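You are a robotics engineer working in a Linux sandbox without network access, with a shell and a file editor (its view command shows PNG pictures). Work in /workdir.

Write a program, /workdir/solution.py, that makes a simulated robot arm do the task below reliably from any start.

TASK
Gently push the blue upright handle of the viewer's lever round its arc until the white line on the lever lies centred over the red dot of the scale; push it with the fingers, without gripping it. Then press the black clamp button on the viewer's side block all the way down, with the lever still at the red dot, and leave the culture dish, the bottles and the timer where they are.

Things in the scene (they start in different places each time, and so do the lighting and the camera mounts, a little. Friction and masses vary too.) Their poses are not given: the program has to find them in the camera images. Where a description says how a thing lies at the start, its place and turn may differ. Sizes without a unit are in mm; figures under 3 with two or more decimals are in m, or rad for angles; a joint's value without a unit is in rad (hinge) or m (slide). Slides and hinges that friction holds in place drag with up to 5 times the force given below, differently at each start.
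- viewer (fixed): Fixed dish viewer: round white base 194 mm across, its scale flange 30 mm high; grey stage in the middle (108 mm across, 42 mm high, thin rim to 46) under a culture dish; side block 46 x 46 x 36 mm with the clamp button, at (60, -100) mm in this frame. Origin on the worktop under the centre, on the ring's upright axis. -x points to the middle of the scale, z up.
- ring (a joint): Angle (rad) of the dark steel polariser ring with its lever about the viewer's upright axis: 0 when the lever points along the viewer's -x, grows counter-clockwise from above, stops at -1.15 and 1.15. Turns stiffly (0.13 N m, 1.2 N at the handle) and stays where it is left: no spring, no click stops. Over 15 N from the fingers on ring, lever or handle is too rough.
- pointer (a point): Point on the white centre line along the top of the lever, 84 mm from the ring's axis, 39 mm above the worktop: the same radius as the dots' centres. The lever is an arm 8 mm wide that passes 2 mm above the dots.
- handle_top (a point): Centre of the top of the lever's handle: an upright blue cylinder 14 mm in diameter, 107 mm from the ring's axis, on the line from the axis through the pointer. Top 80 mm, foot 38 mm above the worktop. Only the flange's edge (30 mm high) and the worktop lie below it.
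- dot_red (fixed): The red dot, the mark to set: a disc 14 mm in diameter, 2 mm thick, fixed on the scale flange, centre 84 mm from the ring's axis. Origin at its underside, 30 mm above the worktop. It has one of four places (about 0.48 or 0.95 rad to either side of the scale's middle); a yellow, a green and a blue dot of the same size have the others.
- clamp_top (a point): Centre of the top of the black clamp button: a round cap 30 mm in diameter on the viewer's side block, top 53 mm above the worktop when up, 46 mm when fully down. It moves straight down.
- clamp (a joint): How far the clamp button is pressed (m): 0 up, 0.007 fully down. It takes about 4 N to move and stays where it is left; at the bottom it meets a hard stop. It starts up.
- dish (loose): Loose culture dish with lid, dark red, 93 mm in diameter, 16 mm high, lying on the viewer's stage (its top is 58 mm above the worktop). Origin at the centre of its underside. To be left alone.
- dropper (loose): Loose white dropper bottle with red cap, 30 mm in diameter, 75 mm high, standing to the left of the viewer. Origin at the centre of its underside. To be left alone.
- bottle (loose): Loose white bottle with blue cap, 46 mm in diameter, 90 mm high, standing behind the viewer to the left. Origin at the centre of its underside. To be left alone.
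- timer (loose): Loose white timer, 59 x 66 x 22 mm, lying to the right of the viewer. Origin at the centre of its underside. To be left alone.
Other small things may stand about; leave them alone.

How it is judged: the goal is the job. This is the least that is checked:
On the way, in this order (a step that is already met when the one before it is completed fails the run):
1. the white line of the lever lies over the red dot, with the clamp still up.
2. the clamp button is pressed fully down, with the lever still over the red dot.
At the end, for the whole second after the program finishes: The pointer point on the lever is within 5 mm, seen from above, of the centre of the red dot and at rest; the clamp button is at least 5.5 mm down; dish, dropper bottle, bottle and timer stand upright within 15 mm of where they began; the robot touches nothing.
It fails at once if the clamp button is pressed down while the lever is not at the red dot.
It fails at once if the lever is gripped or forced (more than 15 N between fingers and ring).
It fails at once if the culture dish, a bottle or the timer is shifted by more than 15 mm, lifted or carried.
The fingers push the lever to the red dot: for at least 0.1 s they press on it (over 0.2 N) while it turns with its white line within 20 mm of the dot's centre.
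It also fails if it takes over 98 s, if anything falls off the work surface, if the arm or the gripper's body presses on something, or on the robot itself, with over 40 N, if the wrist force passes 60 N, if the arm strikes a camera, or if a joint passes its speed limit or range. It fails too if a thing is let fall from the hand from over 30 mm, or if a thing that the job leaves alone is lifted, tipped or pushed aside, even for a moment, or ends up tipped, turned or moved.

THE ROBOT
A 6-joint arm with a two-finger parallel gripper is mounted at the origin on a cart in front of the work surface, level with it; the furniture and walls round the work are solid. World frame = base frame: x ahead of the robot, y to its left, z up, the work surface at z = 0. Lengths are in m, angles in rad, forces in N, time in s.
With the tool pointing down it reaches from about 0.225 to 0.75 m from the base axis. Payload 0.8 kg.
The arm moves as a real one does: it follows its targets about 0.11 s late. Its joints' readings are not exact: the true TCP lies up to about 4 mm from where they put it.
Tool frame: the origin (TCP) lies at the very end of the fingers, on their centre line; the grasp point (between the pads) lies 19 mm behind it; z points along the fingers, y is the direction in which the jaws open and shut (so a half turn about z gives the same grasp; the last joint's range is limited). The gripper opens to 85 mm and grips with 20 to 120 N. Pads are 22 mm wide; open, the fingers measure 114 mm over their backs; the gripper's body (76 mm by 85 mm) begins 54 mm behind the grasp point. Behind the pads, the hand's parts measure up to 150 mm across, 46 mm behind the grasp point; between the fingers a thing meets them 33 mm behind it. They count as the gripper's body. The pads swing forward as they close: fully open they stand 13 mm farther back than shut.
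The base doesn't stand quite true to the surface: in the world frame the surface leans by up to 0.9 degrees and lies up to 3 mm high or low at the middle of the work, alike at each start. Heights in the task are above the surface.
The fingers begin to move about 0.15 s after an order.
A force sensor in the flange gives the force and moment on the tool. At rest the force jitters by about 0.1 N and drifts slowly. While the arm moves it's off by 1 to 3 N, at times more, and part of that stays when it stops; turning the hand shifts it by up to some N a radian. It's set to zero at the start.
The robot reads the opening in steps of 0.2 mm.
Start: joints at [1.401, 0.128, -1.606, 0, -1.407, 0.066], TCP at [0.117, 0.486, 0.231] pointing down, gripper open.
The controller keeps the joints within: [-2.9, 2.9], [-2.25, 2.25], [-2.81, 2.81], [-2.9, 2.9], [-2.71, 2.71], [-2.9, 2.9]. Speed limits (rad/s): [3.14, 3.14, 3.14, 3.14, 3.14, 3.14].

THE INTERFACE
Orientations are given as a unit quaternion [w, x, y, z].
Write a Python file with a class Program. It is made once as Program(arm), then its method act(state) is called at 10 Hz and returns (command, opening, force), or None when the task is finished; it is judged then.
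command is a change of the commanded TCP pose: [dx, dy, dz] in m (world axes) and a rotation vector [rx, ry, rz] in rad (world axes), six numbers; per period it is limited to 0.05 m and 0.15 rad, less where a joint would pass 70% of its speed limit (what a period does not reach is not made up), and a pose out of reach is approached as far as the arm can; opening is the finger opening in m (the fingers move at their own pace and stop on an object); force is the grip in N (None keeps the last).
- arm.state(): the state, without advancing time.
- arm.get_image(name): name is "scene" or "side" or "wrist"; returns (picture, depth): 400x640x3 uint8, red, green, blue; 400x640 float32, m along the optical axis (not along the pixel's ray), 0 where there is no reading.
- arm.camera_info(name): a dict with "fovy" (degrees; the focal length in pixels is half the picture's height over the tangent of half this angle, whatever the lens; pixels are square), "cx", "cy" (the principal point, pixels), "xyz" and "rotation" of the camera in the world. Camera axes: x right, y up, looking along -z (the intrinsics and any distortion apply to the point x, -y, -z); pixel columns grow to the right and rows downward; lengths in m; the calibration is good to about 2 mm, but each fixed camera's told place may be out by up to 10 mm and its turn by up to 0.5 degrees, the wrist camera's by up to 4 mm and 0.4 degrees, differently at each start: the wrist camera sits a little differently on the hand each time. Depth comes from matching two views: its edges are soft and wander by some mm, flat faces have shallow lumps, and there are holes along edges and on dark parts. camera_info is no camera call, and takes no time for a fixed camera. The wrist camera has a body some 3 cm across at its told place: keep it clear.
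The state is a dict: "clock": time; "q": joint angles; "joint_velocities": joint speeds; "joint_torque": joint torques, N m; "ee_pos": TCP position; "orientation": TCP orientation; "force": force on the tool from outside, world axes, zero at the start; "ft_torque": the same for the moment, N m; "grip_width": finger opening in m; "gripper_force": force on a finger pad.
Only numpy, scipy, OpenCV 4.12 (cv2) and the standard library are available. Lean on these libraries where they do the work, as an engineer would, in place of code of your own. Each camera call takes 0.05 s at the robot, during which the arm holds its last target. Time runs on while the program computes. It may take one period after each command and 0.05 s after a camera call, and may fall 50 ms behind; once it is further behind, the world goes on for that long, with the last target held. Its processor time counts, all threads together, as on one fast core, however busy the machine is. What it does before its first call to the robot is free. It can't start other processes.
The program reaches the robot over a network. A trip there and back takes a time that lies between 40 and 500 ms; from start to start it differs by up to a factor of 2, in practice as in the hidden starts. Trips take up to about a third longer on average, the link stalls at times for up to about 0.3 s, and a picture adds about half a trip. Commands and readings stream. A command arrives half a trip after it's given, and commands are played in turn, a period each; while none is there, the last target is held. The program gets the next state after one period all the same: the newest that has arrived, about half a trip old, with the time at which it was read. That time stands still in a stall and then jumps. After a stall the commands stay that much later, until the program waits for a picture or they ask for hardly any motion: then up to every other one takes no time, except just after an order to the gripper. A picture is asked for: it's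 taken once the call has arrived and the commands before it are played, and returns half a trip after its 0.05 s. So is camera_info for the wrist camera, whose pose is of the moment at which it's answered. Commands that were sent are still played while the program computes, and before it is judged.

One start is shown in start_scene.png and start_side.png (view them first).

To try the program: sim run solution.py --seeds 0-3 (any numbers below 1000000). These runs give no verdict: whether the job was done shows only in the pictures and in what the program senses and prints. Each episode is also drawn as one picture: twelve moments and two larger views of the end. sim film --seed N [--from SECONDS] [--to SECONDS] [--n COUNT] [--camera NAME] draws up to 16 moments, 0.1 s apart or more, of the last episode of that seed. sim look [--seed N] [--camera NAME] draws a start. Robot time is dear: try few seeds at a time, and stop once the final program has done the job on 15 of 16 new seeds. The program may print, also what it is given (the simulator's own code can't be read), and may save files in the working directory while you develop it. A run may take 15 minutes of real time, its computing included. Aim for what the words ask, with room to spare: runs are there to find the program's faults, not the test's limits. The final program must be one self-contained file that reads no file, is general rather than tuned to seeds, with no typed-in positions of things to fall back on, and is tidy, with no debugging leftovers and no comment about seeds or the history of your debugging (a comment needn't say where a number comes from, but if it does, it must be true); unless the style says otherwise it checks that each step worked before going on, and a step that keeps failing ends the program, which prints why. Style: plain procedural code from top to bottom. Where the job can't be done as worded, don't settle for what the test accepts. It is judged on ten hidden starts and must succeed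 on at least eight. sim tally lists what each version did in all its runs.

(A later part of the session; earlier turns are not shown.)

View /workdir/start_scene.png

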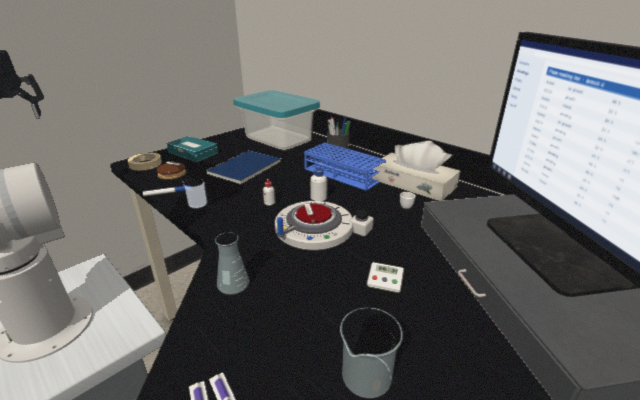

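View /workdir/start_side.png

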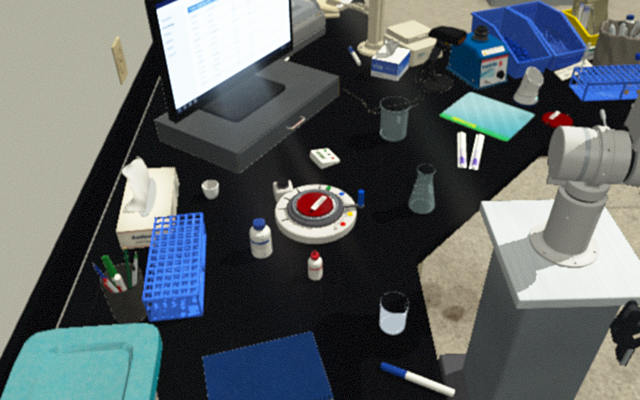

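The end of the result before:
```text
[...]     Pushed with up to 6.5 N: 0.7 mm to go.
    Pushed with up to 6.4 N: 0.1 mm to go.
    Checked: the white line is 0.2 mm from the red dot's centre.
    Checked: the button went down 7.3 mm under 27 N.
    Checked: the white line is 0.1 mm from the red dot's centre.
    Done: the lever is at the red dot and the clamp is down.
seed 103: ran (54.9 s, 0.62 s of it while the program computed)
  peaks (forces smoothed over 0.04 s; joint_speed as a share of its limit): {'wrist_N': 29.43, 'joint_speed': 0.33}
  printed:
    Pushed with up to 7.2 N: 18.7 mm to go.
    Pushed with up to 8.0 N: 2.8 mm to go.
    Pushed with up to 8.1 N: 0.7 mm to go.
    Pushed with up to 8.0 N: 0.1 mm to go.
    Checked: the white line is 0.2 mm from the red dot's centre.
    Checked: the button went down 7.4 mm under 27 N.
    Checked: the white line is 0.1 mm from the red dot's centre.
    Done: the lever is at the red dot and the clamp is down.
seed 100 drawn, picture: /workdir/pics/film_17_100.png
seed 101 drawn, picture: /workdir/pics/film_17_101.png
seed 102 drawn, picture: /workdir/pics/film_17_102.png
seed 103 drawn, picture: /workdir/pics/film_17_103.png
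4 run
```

```bash
cd /workdir; sim run solution.py --seeds 104-109 | grep -v drawn
```

View /workdir/pics/film_17_102.png

```text
seed 104: ran (57.28 s, 0.62 s of it while the program computed)
  peaks (forces smoothed over 0.04 s; joint_speed as a share of its limit): {'wrist_N': 28.47, 'joint_speed': 0.29}
  printed:
    Pushed with up to 3.4 N: 22.7 mm to go.
    Pushed with up to 3.2 N: 3.5 mm to go.
    Pushed with up to 2.7 N: 0.8 mm to go.
    Pushed with up to 2.9 N: 0.2 mm to go.
    Checked: the white line is 0.2 mm from the red dot's centre.
    Checked: the button went down 7.1 mm under 26 N.
    Checked: the white line is 0.2 mm from the red dot's centre.
    Done: the lever is at the red dot and the clamp is down.
seed 105: ran (46.75 s, 0.54 s of it while the program computed)
  peaks (forces smoothed over 0.04 s; joint_speed as a share of its limit): {'wrist_N': 27.12, 'joint_speed': 0.29}
  printed:
    Pushed with up to 3.8 N: 16.9 mm to go.
    Pushed with up to 3.5 N: 2.5 mm to go.
    Pushed with up to 3.8 N: 0.1 mm to go.
    Checked: the white line is 0.1 mm from the red dot's centre.
    Checked: the button went down 7.4 mm under 25 N.
    Checked: the white line is 0.1 mm from the red dot's centre.
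    Done: the lever is at the red dot and the clamp is down.
seed 106: ran (59.09 s, 0.6 s of it while the program computed)
  peaks (forces smoothed over 0.04 s; joint_speed as a share of its limit): {'wrist_N': 29.06, 'joint_speed': 0.33}
  printed:
    Pushed with up to 3.5 N: 22.0 mm to go.
    Pushed with up to 3.1 N: 3.1 mm to go.
    Pushed with up to 2.7 N: 0.7 mm to go.
    Pushed with up to 2.5 N: 0.1 mm to go.
    Checked: the white line is 0.1 mm from the red dot's centre.
    Checked: the button went down 7.3 mm under 26 N.
    Checked: the white line is 0.1 mm from the red dot's centre.
    Done: the lever is at the red dot and the clamp is down.
seed 107: ran (45.15 s, 0.51 s of it while the program computed)
  peaks (forces smoothed over 0.04 s; joint_speed as a share of its limit): {'wrist_N': 29.26, 'joint_speed': 0.29}
  printed:
    Pushed with up to 7.0 N: 16.6 mm to go.
    Pushed with up to 6.8 N: 2.2 mm to go.
    Pushed with up to 6.8 N: 0.1 mm to go.
    Checked: the white line is 0.1 mm from the red dot's centre.
    Checked: the button went down 7.4 mm under 27 N.
    Checked: the white line is 0.1 mm from the red dot's centre.
    Done: the lever is at the red dot and the clamp is down.
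seed 108: ran (47.36 s, 0.57 s of it while the program computed)
  peaks (forces smoothed over 0.04 s; joint_speed as a share of its limit): {'wrist_N': 29.68, 'joint_speed': 0.28}
  printed:
    Pushed with up to 4.0 N: 13.1 mm to go.
    Pushed with up to 3.9 N: 2.3 mm to go.
    Pushed with up to 3.4 N: 0.2 mm to go.
    Checked: the white line is 0.2 mm from the red dot's centre.
    Checked: the button went down 7.2 mm under 27 N.
    Checked: the white line is 0.5 mm from the red dot's centre.
    Done: the lever is at the red dot and the clamp is down.
seed 109: ran (52.21 s, 0.51 s of it while the program computed)
  peaks (forces smoothed over 0.04 s; joint_speed as a share of its limit): {'wrist_N': 29.52, 'joint_speed': 0.28}
  printed:
    Pushed with up to 5.4 N: 10.6 mm to go.
    Pushed with up to 4.8 N: 1.9 mm to go.
    Pushed with up to 5.6 N: 0.1 mm to go.
    Checked: the white line is 0.1 mm from the red dot's centre.
    Checked: the button went down 7.3 mm under 26 N.
    Checked: the white line is 0.1 mm from the red dot's centre.
    Done: the lever is at the red dot and the clamp is down.
6 run
```

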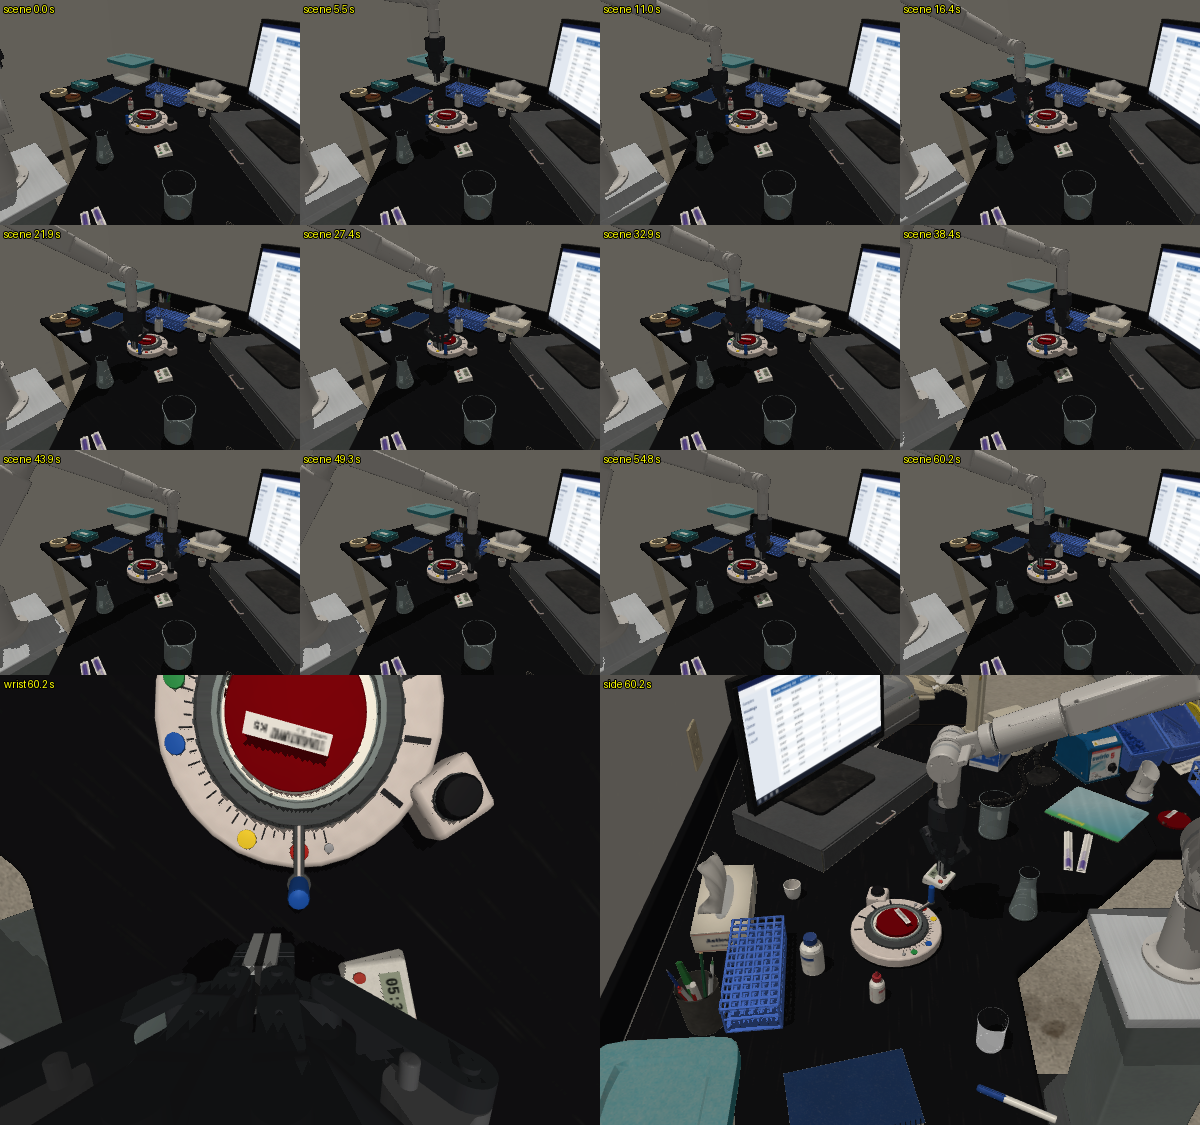

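```bash
cd /workdir; sim run solution.py --seeds 110-115 | grep -v drawn; sim tally; python3 - <<'E'
import cv2,glob,numpy as np
t=[];u=[]
for s in range(100,116):
    im=cv2.imread(glob.glob(f'pics/film_*_{s}.png')[0])
    t.append(cv2.resize(im[800:920,240:360],None,fx=2,fy=2,interpolation=cv2.INTER_CUBIC))
    u.append(cv2.resize(np.vstack([im[75:195,70:220],im[525:645,970:1120]]),None,fx=1.6,fy=1.6,interpolation=cv2.INTER_CUBIC))
cv2.imwrite('a.png',np.vstack([np.hstack(t[:8]),np.hstack(u[:8]),np.hstack(t[8:]),np.hstack(u[8:])]))
E
```

View /workdir/a.png

```bash
cd /workdir; cat solution.py
```

```text
seed 110: ran (49.13 s, 0.53 s of it while the program computed)
  peaks (forces smoothed over 0.04 s; joint_speed as a share of its limit): {'wrist_N': 29.58, 'joint_speed': 0.28}
  printed:
    Pushed with up to 4.6 N: 16.3 mm to go.
    Pushed with up to 5.2 N: 2.5 mm to go.
    Pushed with up to 4.6 N: 0.1 mm to go.
    Checked: the white line is 0.1 mm from the red dot's centre.
    Checked: the button went down 7.2 mm under 27 N.
    Checked: the white line is 0.1 mm from the red dot's centre.
    Done: the lever is at the red dot and the clamp is down.
seed 111: ran (55.53 s, 0.56 s of it while the program computed)
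  peaks (forces smoothed over 0.04 s; joint_speed as a share of its limit): {'wrist_N': 29.41, 'joint_speed': 0.3}
  printed:
    Pushed with up to 5.9 N: 18.7 mm to go.
    Pushed with up to 5.9 N: 2.8 mm to go.
    Pushed with up to 5.5 N: 0.7 mm to go.
    Pushed with up to 5.7 N: 0.1 mm to go.
    Checked: the white line is 0.2 mm from the red dot's centre.
    Checked: the button went down 7.3 mm under 26 N.
    Checked: the white line is 0.2 mm from the red dot's centre.
    Done: the lever is at the red dot and the clamp is down.
seed 112: ran (49.23 s, 0.57 s of it while the program computed)
  peaks (forces smoothed over 0.04 s; joint_speed as a share of its limit): {'wrist_N': 29.42, 'joint_speed': 0.31}
  printed:
    Pushed with up to 4.1 N: 15.8 mm to go.
    Pushed with up to 4.7 N: 2.0 mm to go.
    Pushed with up to 3.2 N: 0.5 mm to go.
    Checked: the white line is 0.5 mm from the red dot's centre.
    Checked: the button went down 7.2 mm under 28 N.
    Checked: the white line is 0.5 mm from the red dot's centre.
    Done: the lever is at the red dot and the clamp is down.
seed 113: ran (58.67 s, 0.53 s of it while the program computed)
  peaks (forces smoothed over 0.04 s; joint_speed as a share of its limit): {'wrist_N': 27.92, 'joint_speed': 0.36}
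  printed:
    Pushed with up to 4.5 N: 17.8 mm to go.
    Pushed with up to 5.0 N: 2.2 mm to go.
    Pushed with up to 4.5 N: 0.1 mm to go.
    Checked: the white line is 0.1 mm from the red dot's centre.
    Checked: the button went down 7.2 mm under 26 N.
    Checked: the white line is 0.1 mm from the red dot's centre.
    Done: the lever is at the red dot and the clamp is down.
seed 114: ran (57.41 s, 0.59 s of it while the program computed)
  peaks (forces smoothed over 0.04 s; joint_speed as a share of its limit): {'wrist_N': 29.23, 'joint_speed': 0.35}
  printed:
    Pushed with up to 8.3 N: 24.1 mm to go.
    Pushed with up to 8.4 N: 3.7 mm to go.
    Pushed with up to 8.5 N: 1.0 mm to go.
    Pushed with up to 8.0 N: 0.1 mm to go.
    Checked: the white line is 0.2 mm from the red dot's centre.
    Checked: the button went down 7.2 mm under 26 N.
    Checked: the white line is 0.2 mm from the red dot's centre.
    Done: the lever is at the red dot and the clamp is down.
seed 115: ran (49.37 s, 0.49 s of it while the program computed)
  peaks (forces smoothed over 0.04 s; joint_speed as a share of its limit): {'wrist_N': 27.88, 'joint_speed': 0.29}
  printed:
    Pushed with up to 5.9 N: 22.1 mm to go.
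    Pushed with up to 5.2 N: 2.9 mm to go.
    Pushed with up to 4.8 N: 0.5 mm to go.
    Checked: the white line is 0.2 mm from the red dot's centre.
    Checked: the button went down 7.7 mm under 25 N.
    Checked: the white line is 0.5 mm from the red dot's centre.
    Done: the lever is at the red dot and the clamp is down.
6 run
version 1, probe.py: 4 runs, on seeds 0-3; peak wrist force 0 N, highest fall 0 mm, largest shift of a thing to be left alone 0 mm
version 2, probe2.py: 3 runs, on seeds 0-2; peak wrist force 1 N, highest fall 0 mm, largest shift of a thing to be left alone 0 mm
version 3, dbg.py: 2 runs, on seeds 0-1; peak wrist force 31 N, highest fall 0 mm, largest shift of a thing to be left alone 0 mm
version 4, dbg.py: 4 runs, on seeds 2-5; peak wrist force 33 N, highest fall 0 mm, largest shift of a thing to be left alone 0 mm
version 5, solution.py as it stands: 16 runs, on seeds 100-115; peak wrist force 30 N, highest fall 0 mm, largest shift of a thing to be left alone 0 mm
```

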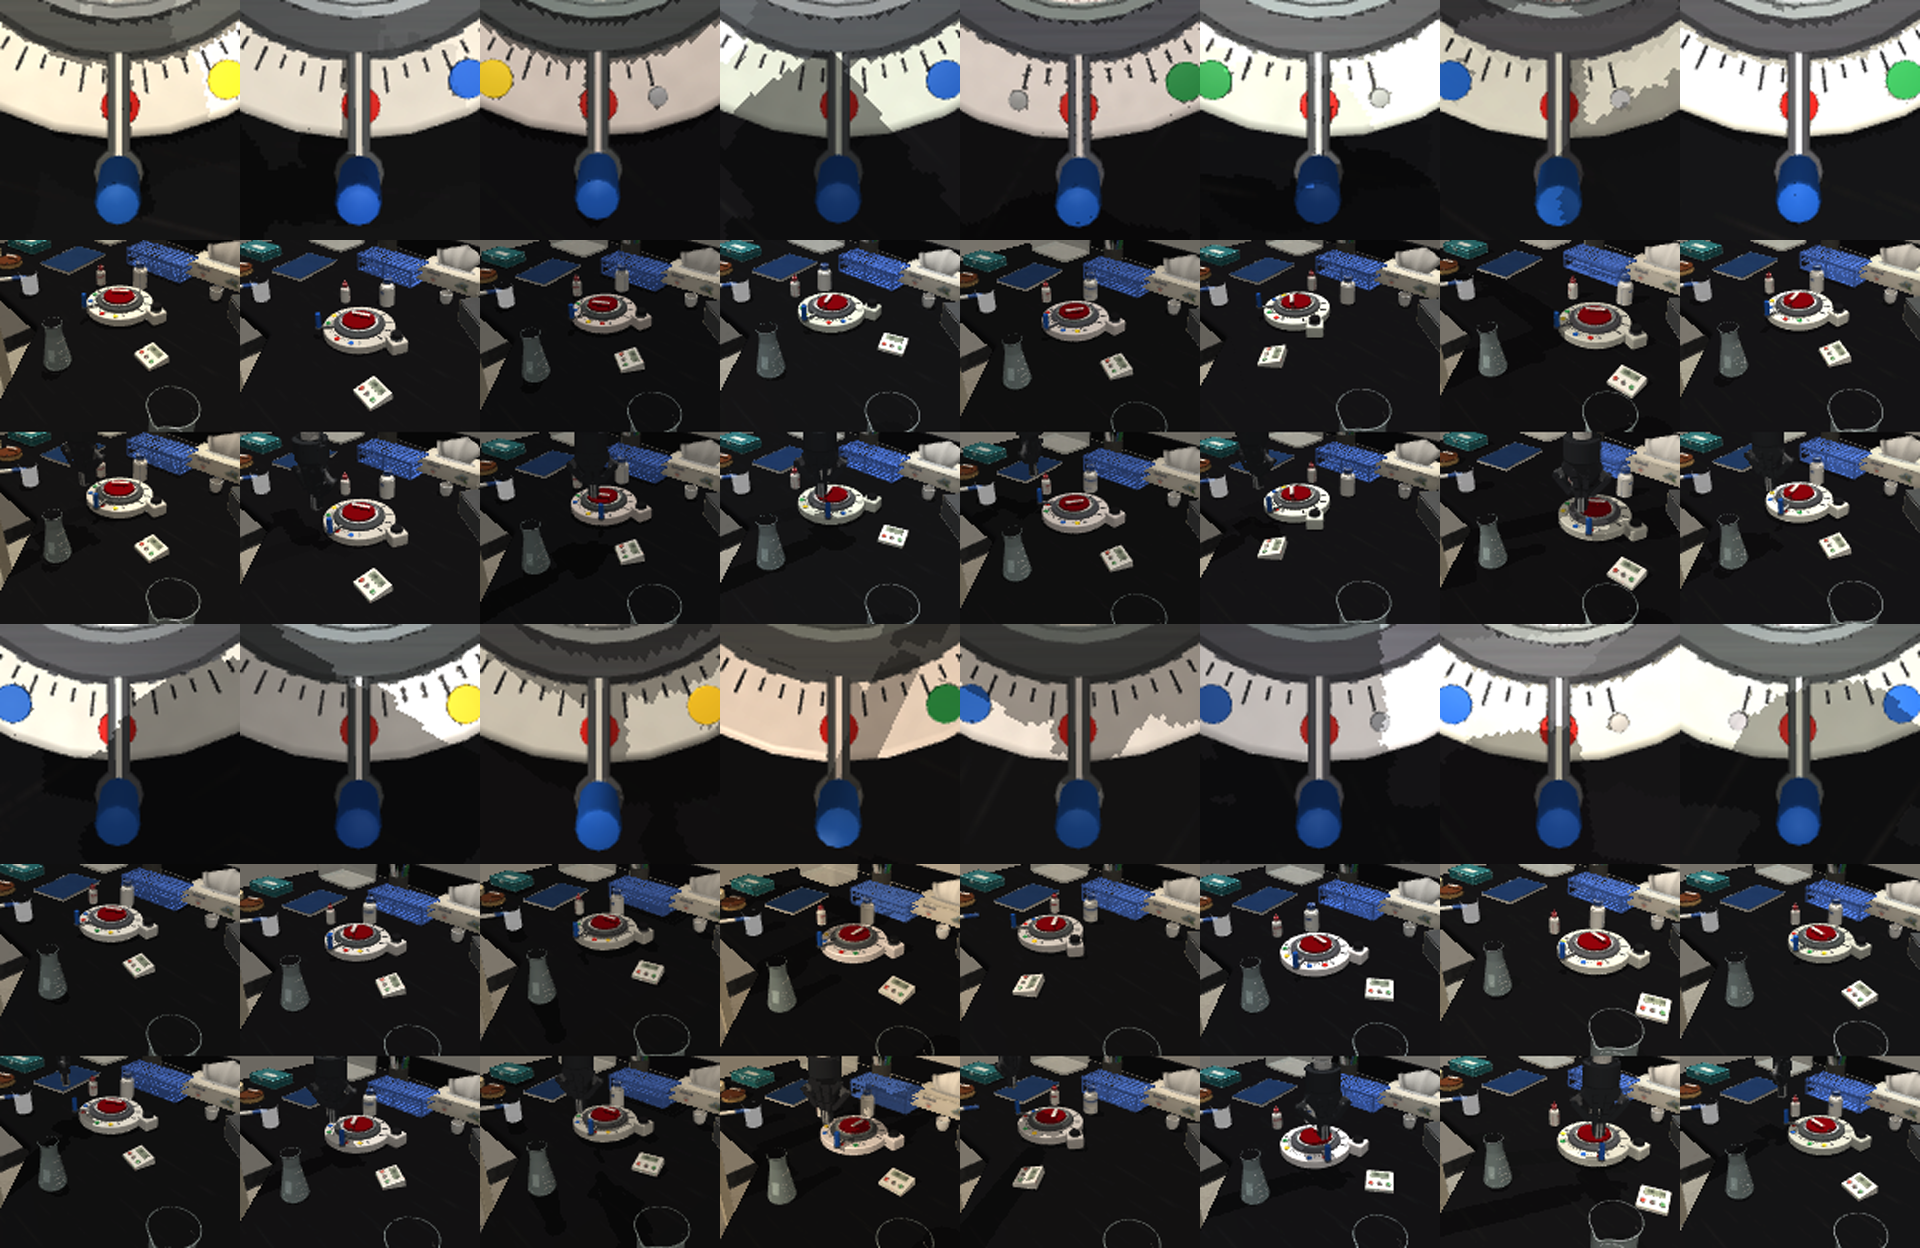

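```text
"""Push the viewer's lever to the red dot, then press the clamp button.

The fixed cameras find the viewer roughly and the wrist camera measures it. The
back of one shut finger pushes the handle in shrinking steps, with a look after
each. The fingertips then press the button until they feel its hard stop.

Lengths are in m, angles in rad, forces in N. Functions that move the arm are
generators that yield one command per control period.
"""
from types import SimpleNamespace

import cv2
import numpy as np
from scipy.ndimage import gaussian_filter1d
from scipy.optimize import least_squares
from scipy.spatial.transform import Rotation

# The viewer: radii from its axis, heights above the worktop.
FLANGE_RADIUS, FLANGE_TOP = 0.097, 0.030
DISH_RADIUS = 0.0465
DOT_ORBIT, DOT_RADIUS, DOT_TOP = 0.084, 0.007, 0.032
LEVER_WIDTH, LINE_TOP = 0.008, 0.039
HANDLE_ORBIT, HANDLE_RADIUS = 0.107, 0.007
BUTTON_ORBIT, BUTTON_RADIUS, BUTTON_TOP = np.hypot(0.060, 0.100), 0.015, 0.053
BUTTON_TRAVEL = 0.007

# The hand and its motion: heights are those of the fingertips.
PERIOD = 0.1
REACH = 0.75
FINGER_THICKNESS = (0.114 - 0.085) / 2
CAMERA_ASIDE = 0.015
SURVEY_HEIGHT, TRAVEL_HEIGHT, HOVER_HEIGHT, PUSH_HEIGHT = 0.22, 0.11, 0.095, 0.062
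FAST, MEDIUM, SLOW, GENTLE, TURN_SPEED = 0.25, 0.12, 0.05, 0.02, 0.8
HANDLE_GAP = 0.011
GRIP_FORCE = 40.0
FREE_FORCE_LIMIT, PUSH_FORCE_LIMIT, PRESS_FORCE_LIMIT = 15.0, 12.0, 38.0
STOP_FORCE = 25.0  # more than the button's greatest drag
ARM_STIFFNESS = 6000.0  # N/m, approximate

LINE_AIM, LINE_TOLERANCE, BUTTON_TOLERANCE = 0.0005, 0.002, 0.001
TRIES, MAX_PUSHES = 3, 12


class StepFailed(Exception):
    """A step did not work; the message says why."""


def unit(angle):
    return np.stack([np.cos(angle), np.sin(angle)], axis=-1)


def bearing(vector):
    return np.arctan2(vector[..., 1], vector[..., 0])


def wrap(angle):
    return (angle + np.pi) % (2 * np.pi) - np.pi


# ---------------------------------------------------------------- seeing

def take_view(arm, name):
    """A picture, its camera model, and the world points of pixels with depth."""
    picture, depth = arm.get_image(name)
    info = arm.camera_info(name)
    focal = picture.shape[0] / 2 / np.tan(np.radians(info["fovy"]) / 2)
    intrinsics = np.array([[focal, 0, info["cx"]], [0, focal, info["cy"]], [0, 0, 1]])
    axes = Rotation.from_quat(info["rotation"], scalar_first=True).as_matrix() * [1, -1, -1]
    projection = intrinsics @ axes.T
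    rows, cols = np.nonzero(depth)
    rays = np.column_stack([cols, rows, np.ones(len(rows))]) @ np.linalg.inv(projection).T
    return SimpleNamespace(picture=picture, projection=projection, origin=info["xyz"],
                           points=info["xyz"] + rays * depth[rows, cols, None],
                           colours=picture[rows, cols].astype(np.float32))


def sample_polar(view, centre, z, angles, radii):
    """Colours on a polar grid (angle, radius) in a level plane; NaN outside the picture."""
    xy = centre + unit(angles)[:, None] * radii[:, None]
    pixels = (np.dstack([xy, np.full(xy.shape[:2], z)]) - view.origin) @ view.projection.T
    pixels = (pixels[..., :2] / pixels[..., 2:]).astype(np.float32)
    return cv2.remap(view.picture.astype(np.float32), pixels, None, cv2.INTER_LINEAR,
                     borderValue=(np.nan,) * 3)


def is_red(colours):
    red, rest = colours[..., 0], np.maximum(colours[..., 1], colours[..., 2])
    return red - rest > 0.3 * red + 8


def is_pale(colours):
    darkest = colours.min(axis=-1)
    return (darkest > 70) & (darkest > 0.6 * colours.max(axis=-1))


def find_viewer_roughly(views):
    """The place where, seen from above, a red disc lies within a white ring."""
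    cell = 0.005
    points = np.vstack([view.points for view in views])
    colours = np.vstack([view.colours for view in views])
    edges = np.arange(-REACH - FLANGE_RADIUS, REACH + FLANGE_RADIUS, cell)
    offsets = np.arange(-20, 21) * cell
    radius = np.hypot(*np.meshgrid(offsets, offsets))

    def coverage(chosen, shape):
        seen = np.histogram2d(*points[chosen, :2].T, bins=(edges, edges))[0] > 0
        return cv2.filter2D(seen.astype(np.float32), -1, shape / shape.sum())

    z = points[:, 2]
    dish = coverage(is_red(colours) & (z > 0.025) & (z < 0.08), radius < DISH_RADIUS)
    flange = coverage(is_pale(colours) & (z > 0.01) & (z < 0.05),
                      (radius > 0.07) & (radius < FLANGE_RADIUS))
    score = dish * flange
    if score.max() < 0.1:
        raise StepFailed("the fixed cameras do not show the viewer")
    return edges[list(np.unravel_index(score.argmax(), score.shape))] + cell / 2


def find_flange(view, centre):
    """The viewer's axis, from the flange's edge, and the worktop's height under it."""
    angles = np.linspace(-np.pi, np.pi, 180, endpoint=False)
    pale = view.points[is_pale(view.colours)]
    for search in (0.025, 0.006):
        on_flange = abs(np.linalg.norm(pale[:, :2] - centre, axis=1) - DOT_ORBIT) < 0.009
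        on_flange &= abs(pale[:, 2] - FLANGE_TOP) < 0.018
        if on_flange.sum() < 300:
            raise StepFailed("the viewer's flange is not in the wrist picture")
        top = np.median(pale[on_flange, 2])
        radii = FLANGE_RADIUS + np.arange(-search, search, 0.0004)
        shade = np.log(sample_polar(view, centre, top, angles, radii).mean(axis=2) + 20)
        fall = np.nan_to_num(-gaussian_filter1d(shade, 2, axis=1, order=1))
        edge = (centre + unit(angles) * radii[fall.argmax(axis=1), None])[fall.max(axis=1) > 0.05]
        if len(edge) < 40:
            raise StepFailed("too little of the flange's edge is seen")
        fit = least_squares(lambda c: np.linalg.norm(edge - c[:2], axis=1) - c[2],
                            [*centre, FLANGE_RADIUS], loss="cauchy", f_scale=0.001)
        centre = fit.x[:2]
    if (abs(fit.fun) < 0.0015).sum() < 40 or abs(fit.x[2] - FLANGE_RADIUS) > 0.005:
        raise StepFailed("the edge seen does not fit the viewer's flange")
    return centre, top - FLANGE_TOP


def find_line(view, centre, worktop):
    """The lever's bearing: that of the radial white line between two dark flanks."""
    angles, step = np.linspace(-np.pi, np.pi, 2400, endpoint=False, retstep=True)
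    radii = np.linspace(DOT_ORBIT - 0.011, DOT_ORBIT + 0.011, 23)
    shade = sample_polar(view, centre, worktop + LINE_TOP, angles, radii).max(axis=2)
    flank = round(0.0027 / DOT_ORBIT / step)
    left, right = np.roll(shade, flank, axis=0), np.roll(shade, -flank, axis=0)
    contrast = np.nan_to_num((shade - np.maximum(left, right)) / (shade + 20))
    contrast = gaussian_filter1d(np.quantile(contrast, 0.35, axis=1), 2, mode="wrap")
    if contrast.max() < 0.08:
        raise StepFailed("the lever's white line is not seen")
    return angles[contrast.argmax()]


def find_red_dot(view, centre, worktop, lever):
    """The turn from the lever to the red dot: a disc fitted to what the lever does not hide."""
    cell = 0.0003
    along = np.arange(-np.pi * DOT_ORBIT, np.pi * DOT_ORBIT, cell)
    across = np.arange(-32, 33) * cell
    red = is_red(sample_polar(view, centre, worktop + DOT_TOP,
                              lever + along / DOT_ORBIT, DOT_ORBIT + across))
    camera_aside = (view.origin[:2] - centre) @ unit(lever + np.pi / 2)
    parallax = -camera_aside * (LINE_TOP - DOT_TOP) / (view.origin[2] - worktop - LINE_TOP)
    seen = abs(along - parallax / 2) > (LEVER_WIDTH + abs(parallax)) / 2 + cell
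    votes = (np.where(red, 1, -1) * seen[:, None]).astype(np.float32)
    disc = (np.hypot(*np.meshgrid(across, across)) < DOT_RADIUS).astype(np.float32)
    score = cv2.filter2D(votes, -1, disc / disc.sum(), borderType=cv2.BORDER_CONSTANT)
    if score.max() < 0.03:
        raise StepFailed("the red dot is not seen")
    return along[score.max(axis=1).argmax()] / DOT_ORBIT


def find_button(view, viewer):
    """The centre of the black cap's top, whether it is up or down."""
    offset = view.points[:, :2] - viewer.centre
    height = view.points[:, 2] - viewer.worktop
    cap = view.points[(abs(np.linalg.norm(offset, axis=1) - BUTTON_ORBIT) < BUTTON_RADIUS + 0.008)
                      & (abs(height - BUTTON_TOP + BUTTON_TRAVEL / 2) < 0.009)
                      & (abs(wrap(bearing(offset) - viewer.lever)) > 0.5)
                      & (view.colours.max(axis=1) < 110)]
    if len(cap) < 100:
        raise StepFailed("the clamp button is not seen")
    middle = np.median(cap, axis=0)
    for _ in range(3):
        top = cap[(np.linalg.norm(cap[:, :2] - middle[:2], axis=1) < BUTTON_RADIUS + 0.003)
                  & (abs(cap[:, 2] - middle[2]) < 0.002)]
        if len(top) < 60:
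            raise StepFailed("the clamp button's top is not seen")
        middle = np.r_[top[:, :2].mean(axis=0), np.median(top[:, 2])]
    if abs(np.linalg.norm(middle[:2] - viewer.centre) - BUTTON_ORBIT) > 0.007:
        raise StepFailed("the dark patch is not where the clamp button belongs")
    return middle


def read_scale(view, viewer):
    """Update the viewer's place, the lever's bearing, and the turn left to the red dot."""
    centre, worktop = find_flange(view, viewer.centre)
    lever = find_line(view, centre, worktop)
    to_go = find_red_dot(view, centre, worktop, lever)
    viewer.centre, viewer.worktop, viewer.lever, viewer.to_go = centre, worktop, lever, to_go


# ---------------------------------------------------------------- moving
# A pose is (x, y, z, heading): the tool points down, and the heading is that of
# its x axis, on which side the wrist camera sits.

def measured_pose(state):
    tool_x = Rotation.from_quat(state["orientation"], scalar_first=True).apply([1, 0, 0])
    return np.r_[state["ee_pos"], bearing(tool_x)]


def sensed_force(hand):
    """The force on the tool, less the part of the sensor's offset that turns with the hand."""
    state = hand.arm.state()
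    return state["force"] - Rotation.from_euler("z", measured_pose(state)[3]).apply(hand.offset)


def command(hand, pose):
    change, hand.pose = pose - hand.pose, pose
    return np.r_[change[:3], 0, 0, change[3]], 0.0, GRIP_FORCE


def follow(hand, path, duration, force_limit=np.inf):
    """Run smoothly along path(0..1) and wait until the arm has followed; return the peak force."""
    peak = 0.0
    phases = np.linspace(0, np.pi, int(duration / PERIOD) + 4)[1:]
    for share in [*(1 - np.cos(phases)) / 2, 1, 1, 1]:
        yield command(hand, path(share))
        peak = max(peak, np.linalg.norm(sensed_force(hand) - hand.free_force))
        if peak > force_limit:
            raise StepFailed(f"the hand met {peak:.0f} N on its way")
    hand.arm.camera_info("wrist")  # answered only once all commands have been played
    return peak


def shift(hand, change, speed, force_limit=np.inf):
    """Move by a change of pose, in a straight line."""
    start = hand.pose
    duration = max(np.linalg.norm(change[:3]) / speed, abs(change[3]) / TURN_SPEED)
    yield from follow(hand, lambda share: start + share * change, duration, force_limit)


def move(hand, goal, speed, force_limit=FREE_FORCE_LIMIT):
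    """Go through free space to a pose and check that the arm got there."""
    hand.free_force = sensed_force(hand)
    yield from shift(hand, goal - hand.pose, speed, force_limit)
    reached = measured_pose(hand.arm.state())
    if np.linalg.norm(reached[:3] - goal[:3]) > 0.005 or abs(wrap(reached[3] - goal[3])) > 0.05:
        hand.pose = reached
        raise StepFailed(f"the arm did not reach {np.round(goal, 3)}")


def rise(hand):
    """Go straight up, clear of the viewer."""
    if hand.pose[2] < TRAVEL_HEIGHT - 0.001:
        yield from shift(hand, np.array([0, 0, TRAVEL_HEIGHT - hand.pose[2], 0]), SLOW)


def pose_behind(point, distance, z):
    """A pose on the robot's side of a point, from which the wrist camera sees it."""
    heading = bearing(point)
    return np.r_[point[:2] - distance * unit(heading), z, heading]


def pose_by_lever(centre, lever, radius, aside, z):
    """A pose facing the viewer's axis, `aside` counter-clockwise of a lever at this bearing."""
    xy = centre + radius * unit(lever) + aside * unit(lever + np.pi / 2)
    return np.r_[xy, z, wrap(lever + np.pi)]


# ---------------------------------------------------------------- the steps

def survey(hand):
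    """Find the viewer and measure it from above; learn the force offset from the turn there."""
    centre = find_viewer_roughly([take_view(hand.arm, name) for name in ("side", "scene")])
    yield from move(hand, pose_behind(centre, 0.05, SURVEY_HEIGHT), FAST, np.inf)
    view = take_view(hand.arm, "wrist")
    turn = (Rotation.from_euler("z", hand.pose[3]).as_matrix()
            - Rotation.from_euler("z", hand.first_heading).as_matrix())
    hand.offset = np.linalg.lstsq(turn, hand.arm.state()["force"], rcond=1e-3)[0]
    viewer = SimpleNamespace(centre=centre)
    read_scale(view, viewer)
    viewer.button = find_button(view, viewer)
    return viewer


def look_at_lever(hand, viewer):
    """Look down on the white line; return how far it is from the red dot's centre."""
    yield from rise(hand)
    pose = pose_by_lever(viewer.centre, viewer.lever, DOT_ORBIT + 0.04, -CAMERA_ASIDE, TRAVEL_HEIGHT)
    yield from move(hand, pose, MEDIUM)
    read_scale(take_view(hand.arm, "wrist"), viewer)
    return abs(viewer.to_go) * DOT_ORBIT


def check_lever(hand, viewer):
    miss = yield from look_at_lever(hand, viewer)
    message = f"the white line is {1000 * miss:.1f} mm from the red dot's centre"
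    if miss > LINE_TOLERANCE:
        raise StepFailed(message)
    print(f"Checked: {message}.")


def set_lever(hand, viewer):
    """Come down beside the handle and push it round, never further than is left to go."""
    if (yield from look_at_lever(hand, viewer)) <= LINE_TOLERANCE:
        return
    centre, worktop, way = viewer.centre, viewer.worktop, np.sign(viewer.to_go)

    def touching(lever, height=PUSH_HEIGHT):
        aside = -way * (HANDLE_RADIUS + FINGER_THICKNESS)
        return pose_by_lever(centre, lever, HANDLE_ORBIT, aside, worktop + height)

    at = viewer.lever - way * HANDLE_GAP / HANDLE_ORBIT
    yield from move(hand, touching(at, HOVER_HEIGHT), SLOW)
    yield from move(hand, touching(at), GENTLE, PUSH_FORCE_LIMIT)
    hand.free_force = sensed_force(hand)
    for _ in range(MAX_PUSHES):
        left = way * viewer.to_go
        if left * DOT_ORBIT < LINE_AIM:
            break
        turn = way * max(0.85 * left, min(left, 0.03))
        force = yield from follow(hand, lambda share: touching(at + share * turn),
                                  abs(turn) * HANDLE_ORBIT / GENTLE, PUSH_FORCE_LIMIT)
        at += turn
        read_scale(take_view(hand.arm, "wrist"), viewer)
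        print(f"Pushed with up to {force:.1f} N: {1000 * way * viewer.to_go * DOT_ORBIT:.1f} mm to go.")
    yield from shift(hand, touching(at - way * HANDLE_GAP / HANDLE_ORBIT) - hand.pose, GENTLE)
    yield from check_lever(hand, viewer)


def look_at_button(hand, viewer):
    yield from rise(hand)
    yield from move(hand, pose_behind(viewer.button, 0.045, TRAVEL_HEIGHT), MEDIUM)
    return find_button(take_view(hand.arm, "wrist"), viewer)


def press_button(hand, viewer):
    """Press in steps until the hard stop is felt, then see that the cap went all the way down."""
    top = viewer.button[2]
    yield from rise(hand)
    yield from move(hand, np.r_[viewer.button[:2], top + 0.03, hand.pose[3]], MEDIUM)
    yield from move(hand, np.r_[viewer.button[:2], top + 0.006, hand.pose[3]], SLOW)
    hand.free_force, force = sensed_force(hand), 0.0
    while force < STOP_FORCE:
        if hand.pose[2] < top - BUTTON_TRAVEL - 0.015:
            raise StepFailed("no hard stop was felt")
        step = min(0.003, (STOP_FORCE + 3 - force) / ARM_STIFFNESS)
        yield from shift(hand, np.array([0, 0, -step, 0]), GENTLE, PRESS_FORCE_LIMIT)
        force = (sensed_force(hand) - hand.free_force)[2]
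    drop = top - (yield from look_at_button(hand, viewer))[2]
    message = f"the button went down {1000 * drop:.1f} mm under {force:.0f} N"
    if drop < BUTTON_TRAVEL - BUTTON_TOLERANCE:
        raise StepFailed(message)
    print(f"Checked: {message}.")


def keep_trying(name, step, *args):
    for _ in range(TRIES):
        try:
            return (yield from step(*args))
        except StepFailed as why:
            print(f"{name} failed: {why}.")
    raise StepFailed(f"{name} failed {TRIES} times")


def job(arm):
    pose = measured_pose(arm.state())
    hand = SimpleNamespace(arm=arm, pose=pose, first_heading=pose[3],
                           offset=np.zeros(3), free_force=np.zeros(3))
    try:
        viewer = yield from keep_trying("Finding the viewer", survey, hand)
        yield from keep_trying("Setting the lever", set_lever, hand, viewer)
        viewer.button = yield from keep_trying("Finding the button", look_at_button, hand, viewer)
        yield from keep_trying("Pressing the button", press_button, hand, viewer)
        yield from keep_trying("Checking the lever", check_lever, hand, viewer)
        print("Done: the lever is at the red dot and the clamp is down.")
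    except StepFailed as why:
        print(f"Giving up. {why}.")
        yield from rise(hand)


class Program:
    def __init__(self, arm):
        self.commands = job(arm)

    def act(self, state):
        return next(self.commands, None)
```

```bash
cd /workdir; rm -rf d __pycache__ a.png b.png dbg.py dbg_tail.py fl.py off.py off2.py probe.py probe2.py v.py v2.py v3.py; ls
```

```text
pics
solution.py
start_scene.png
start_side.png
```

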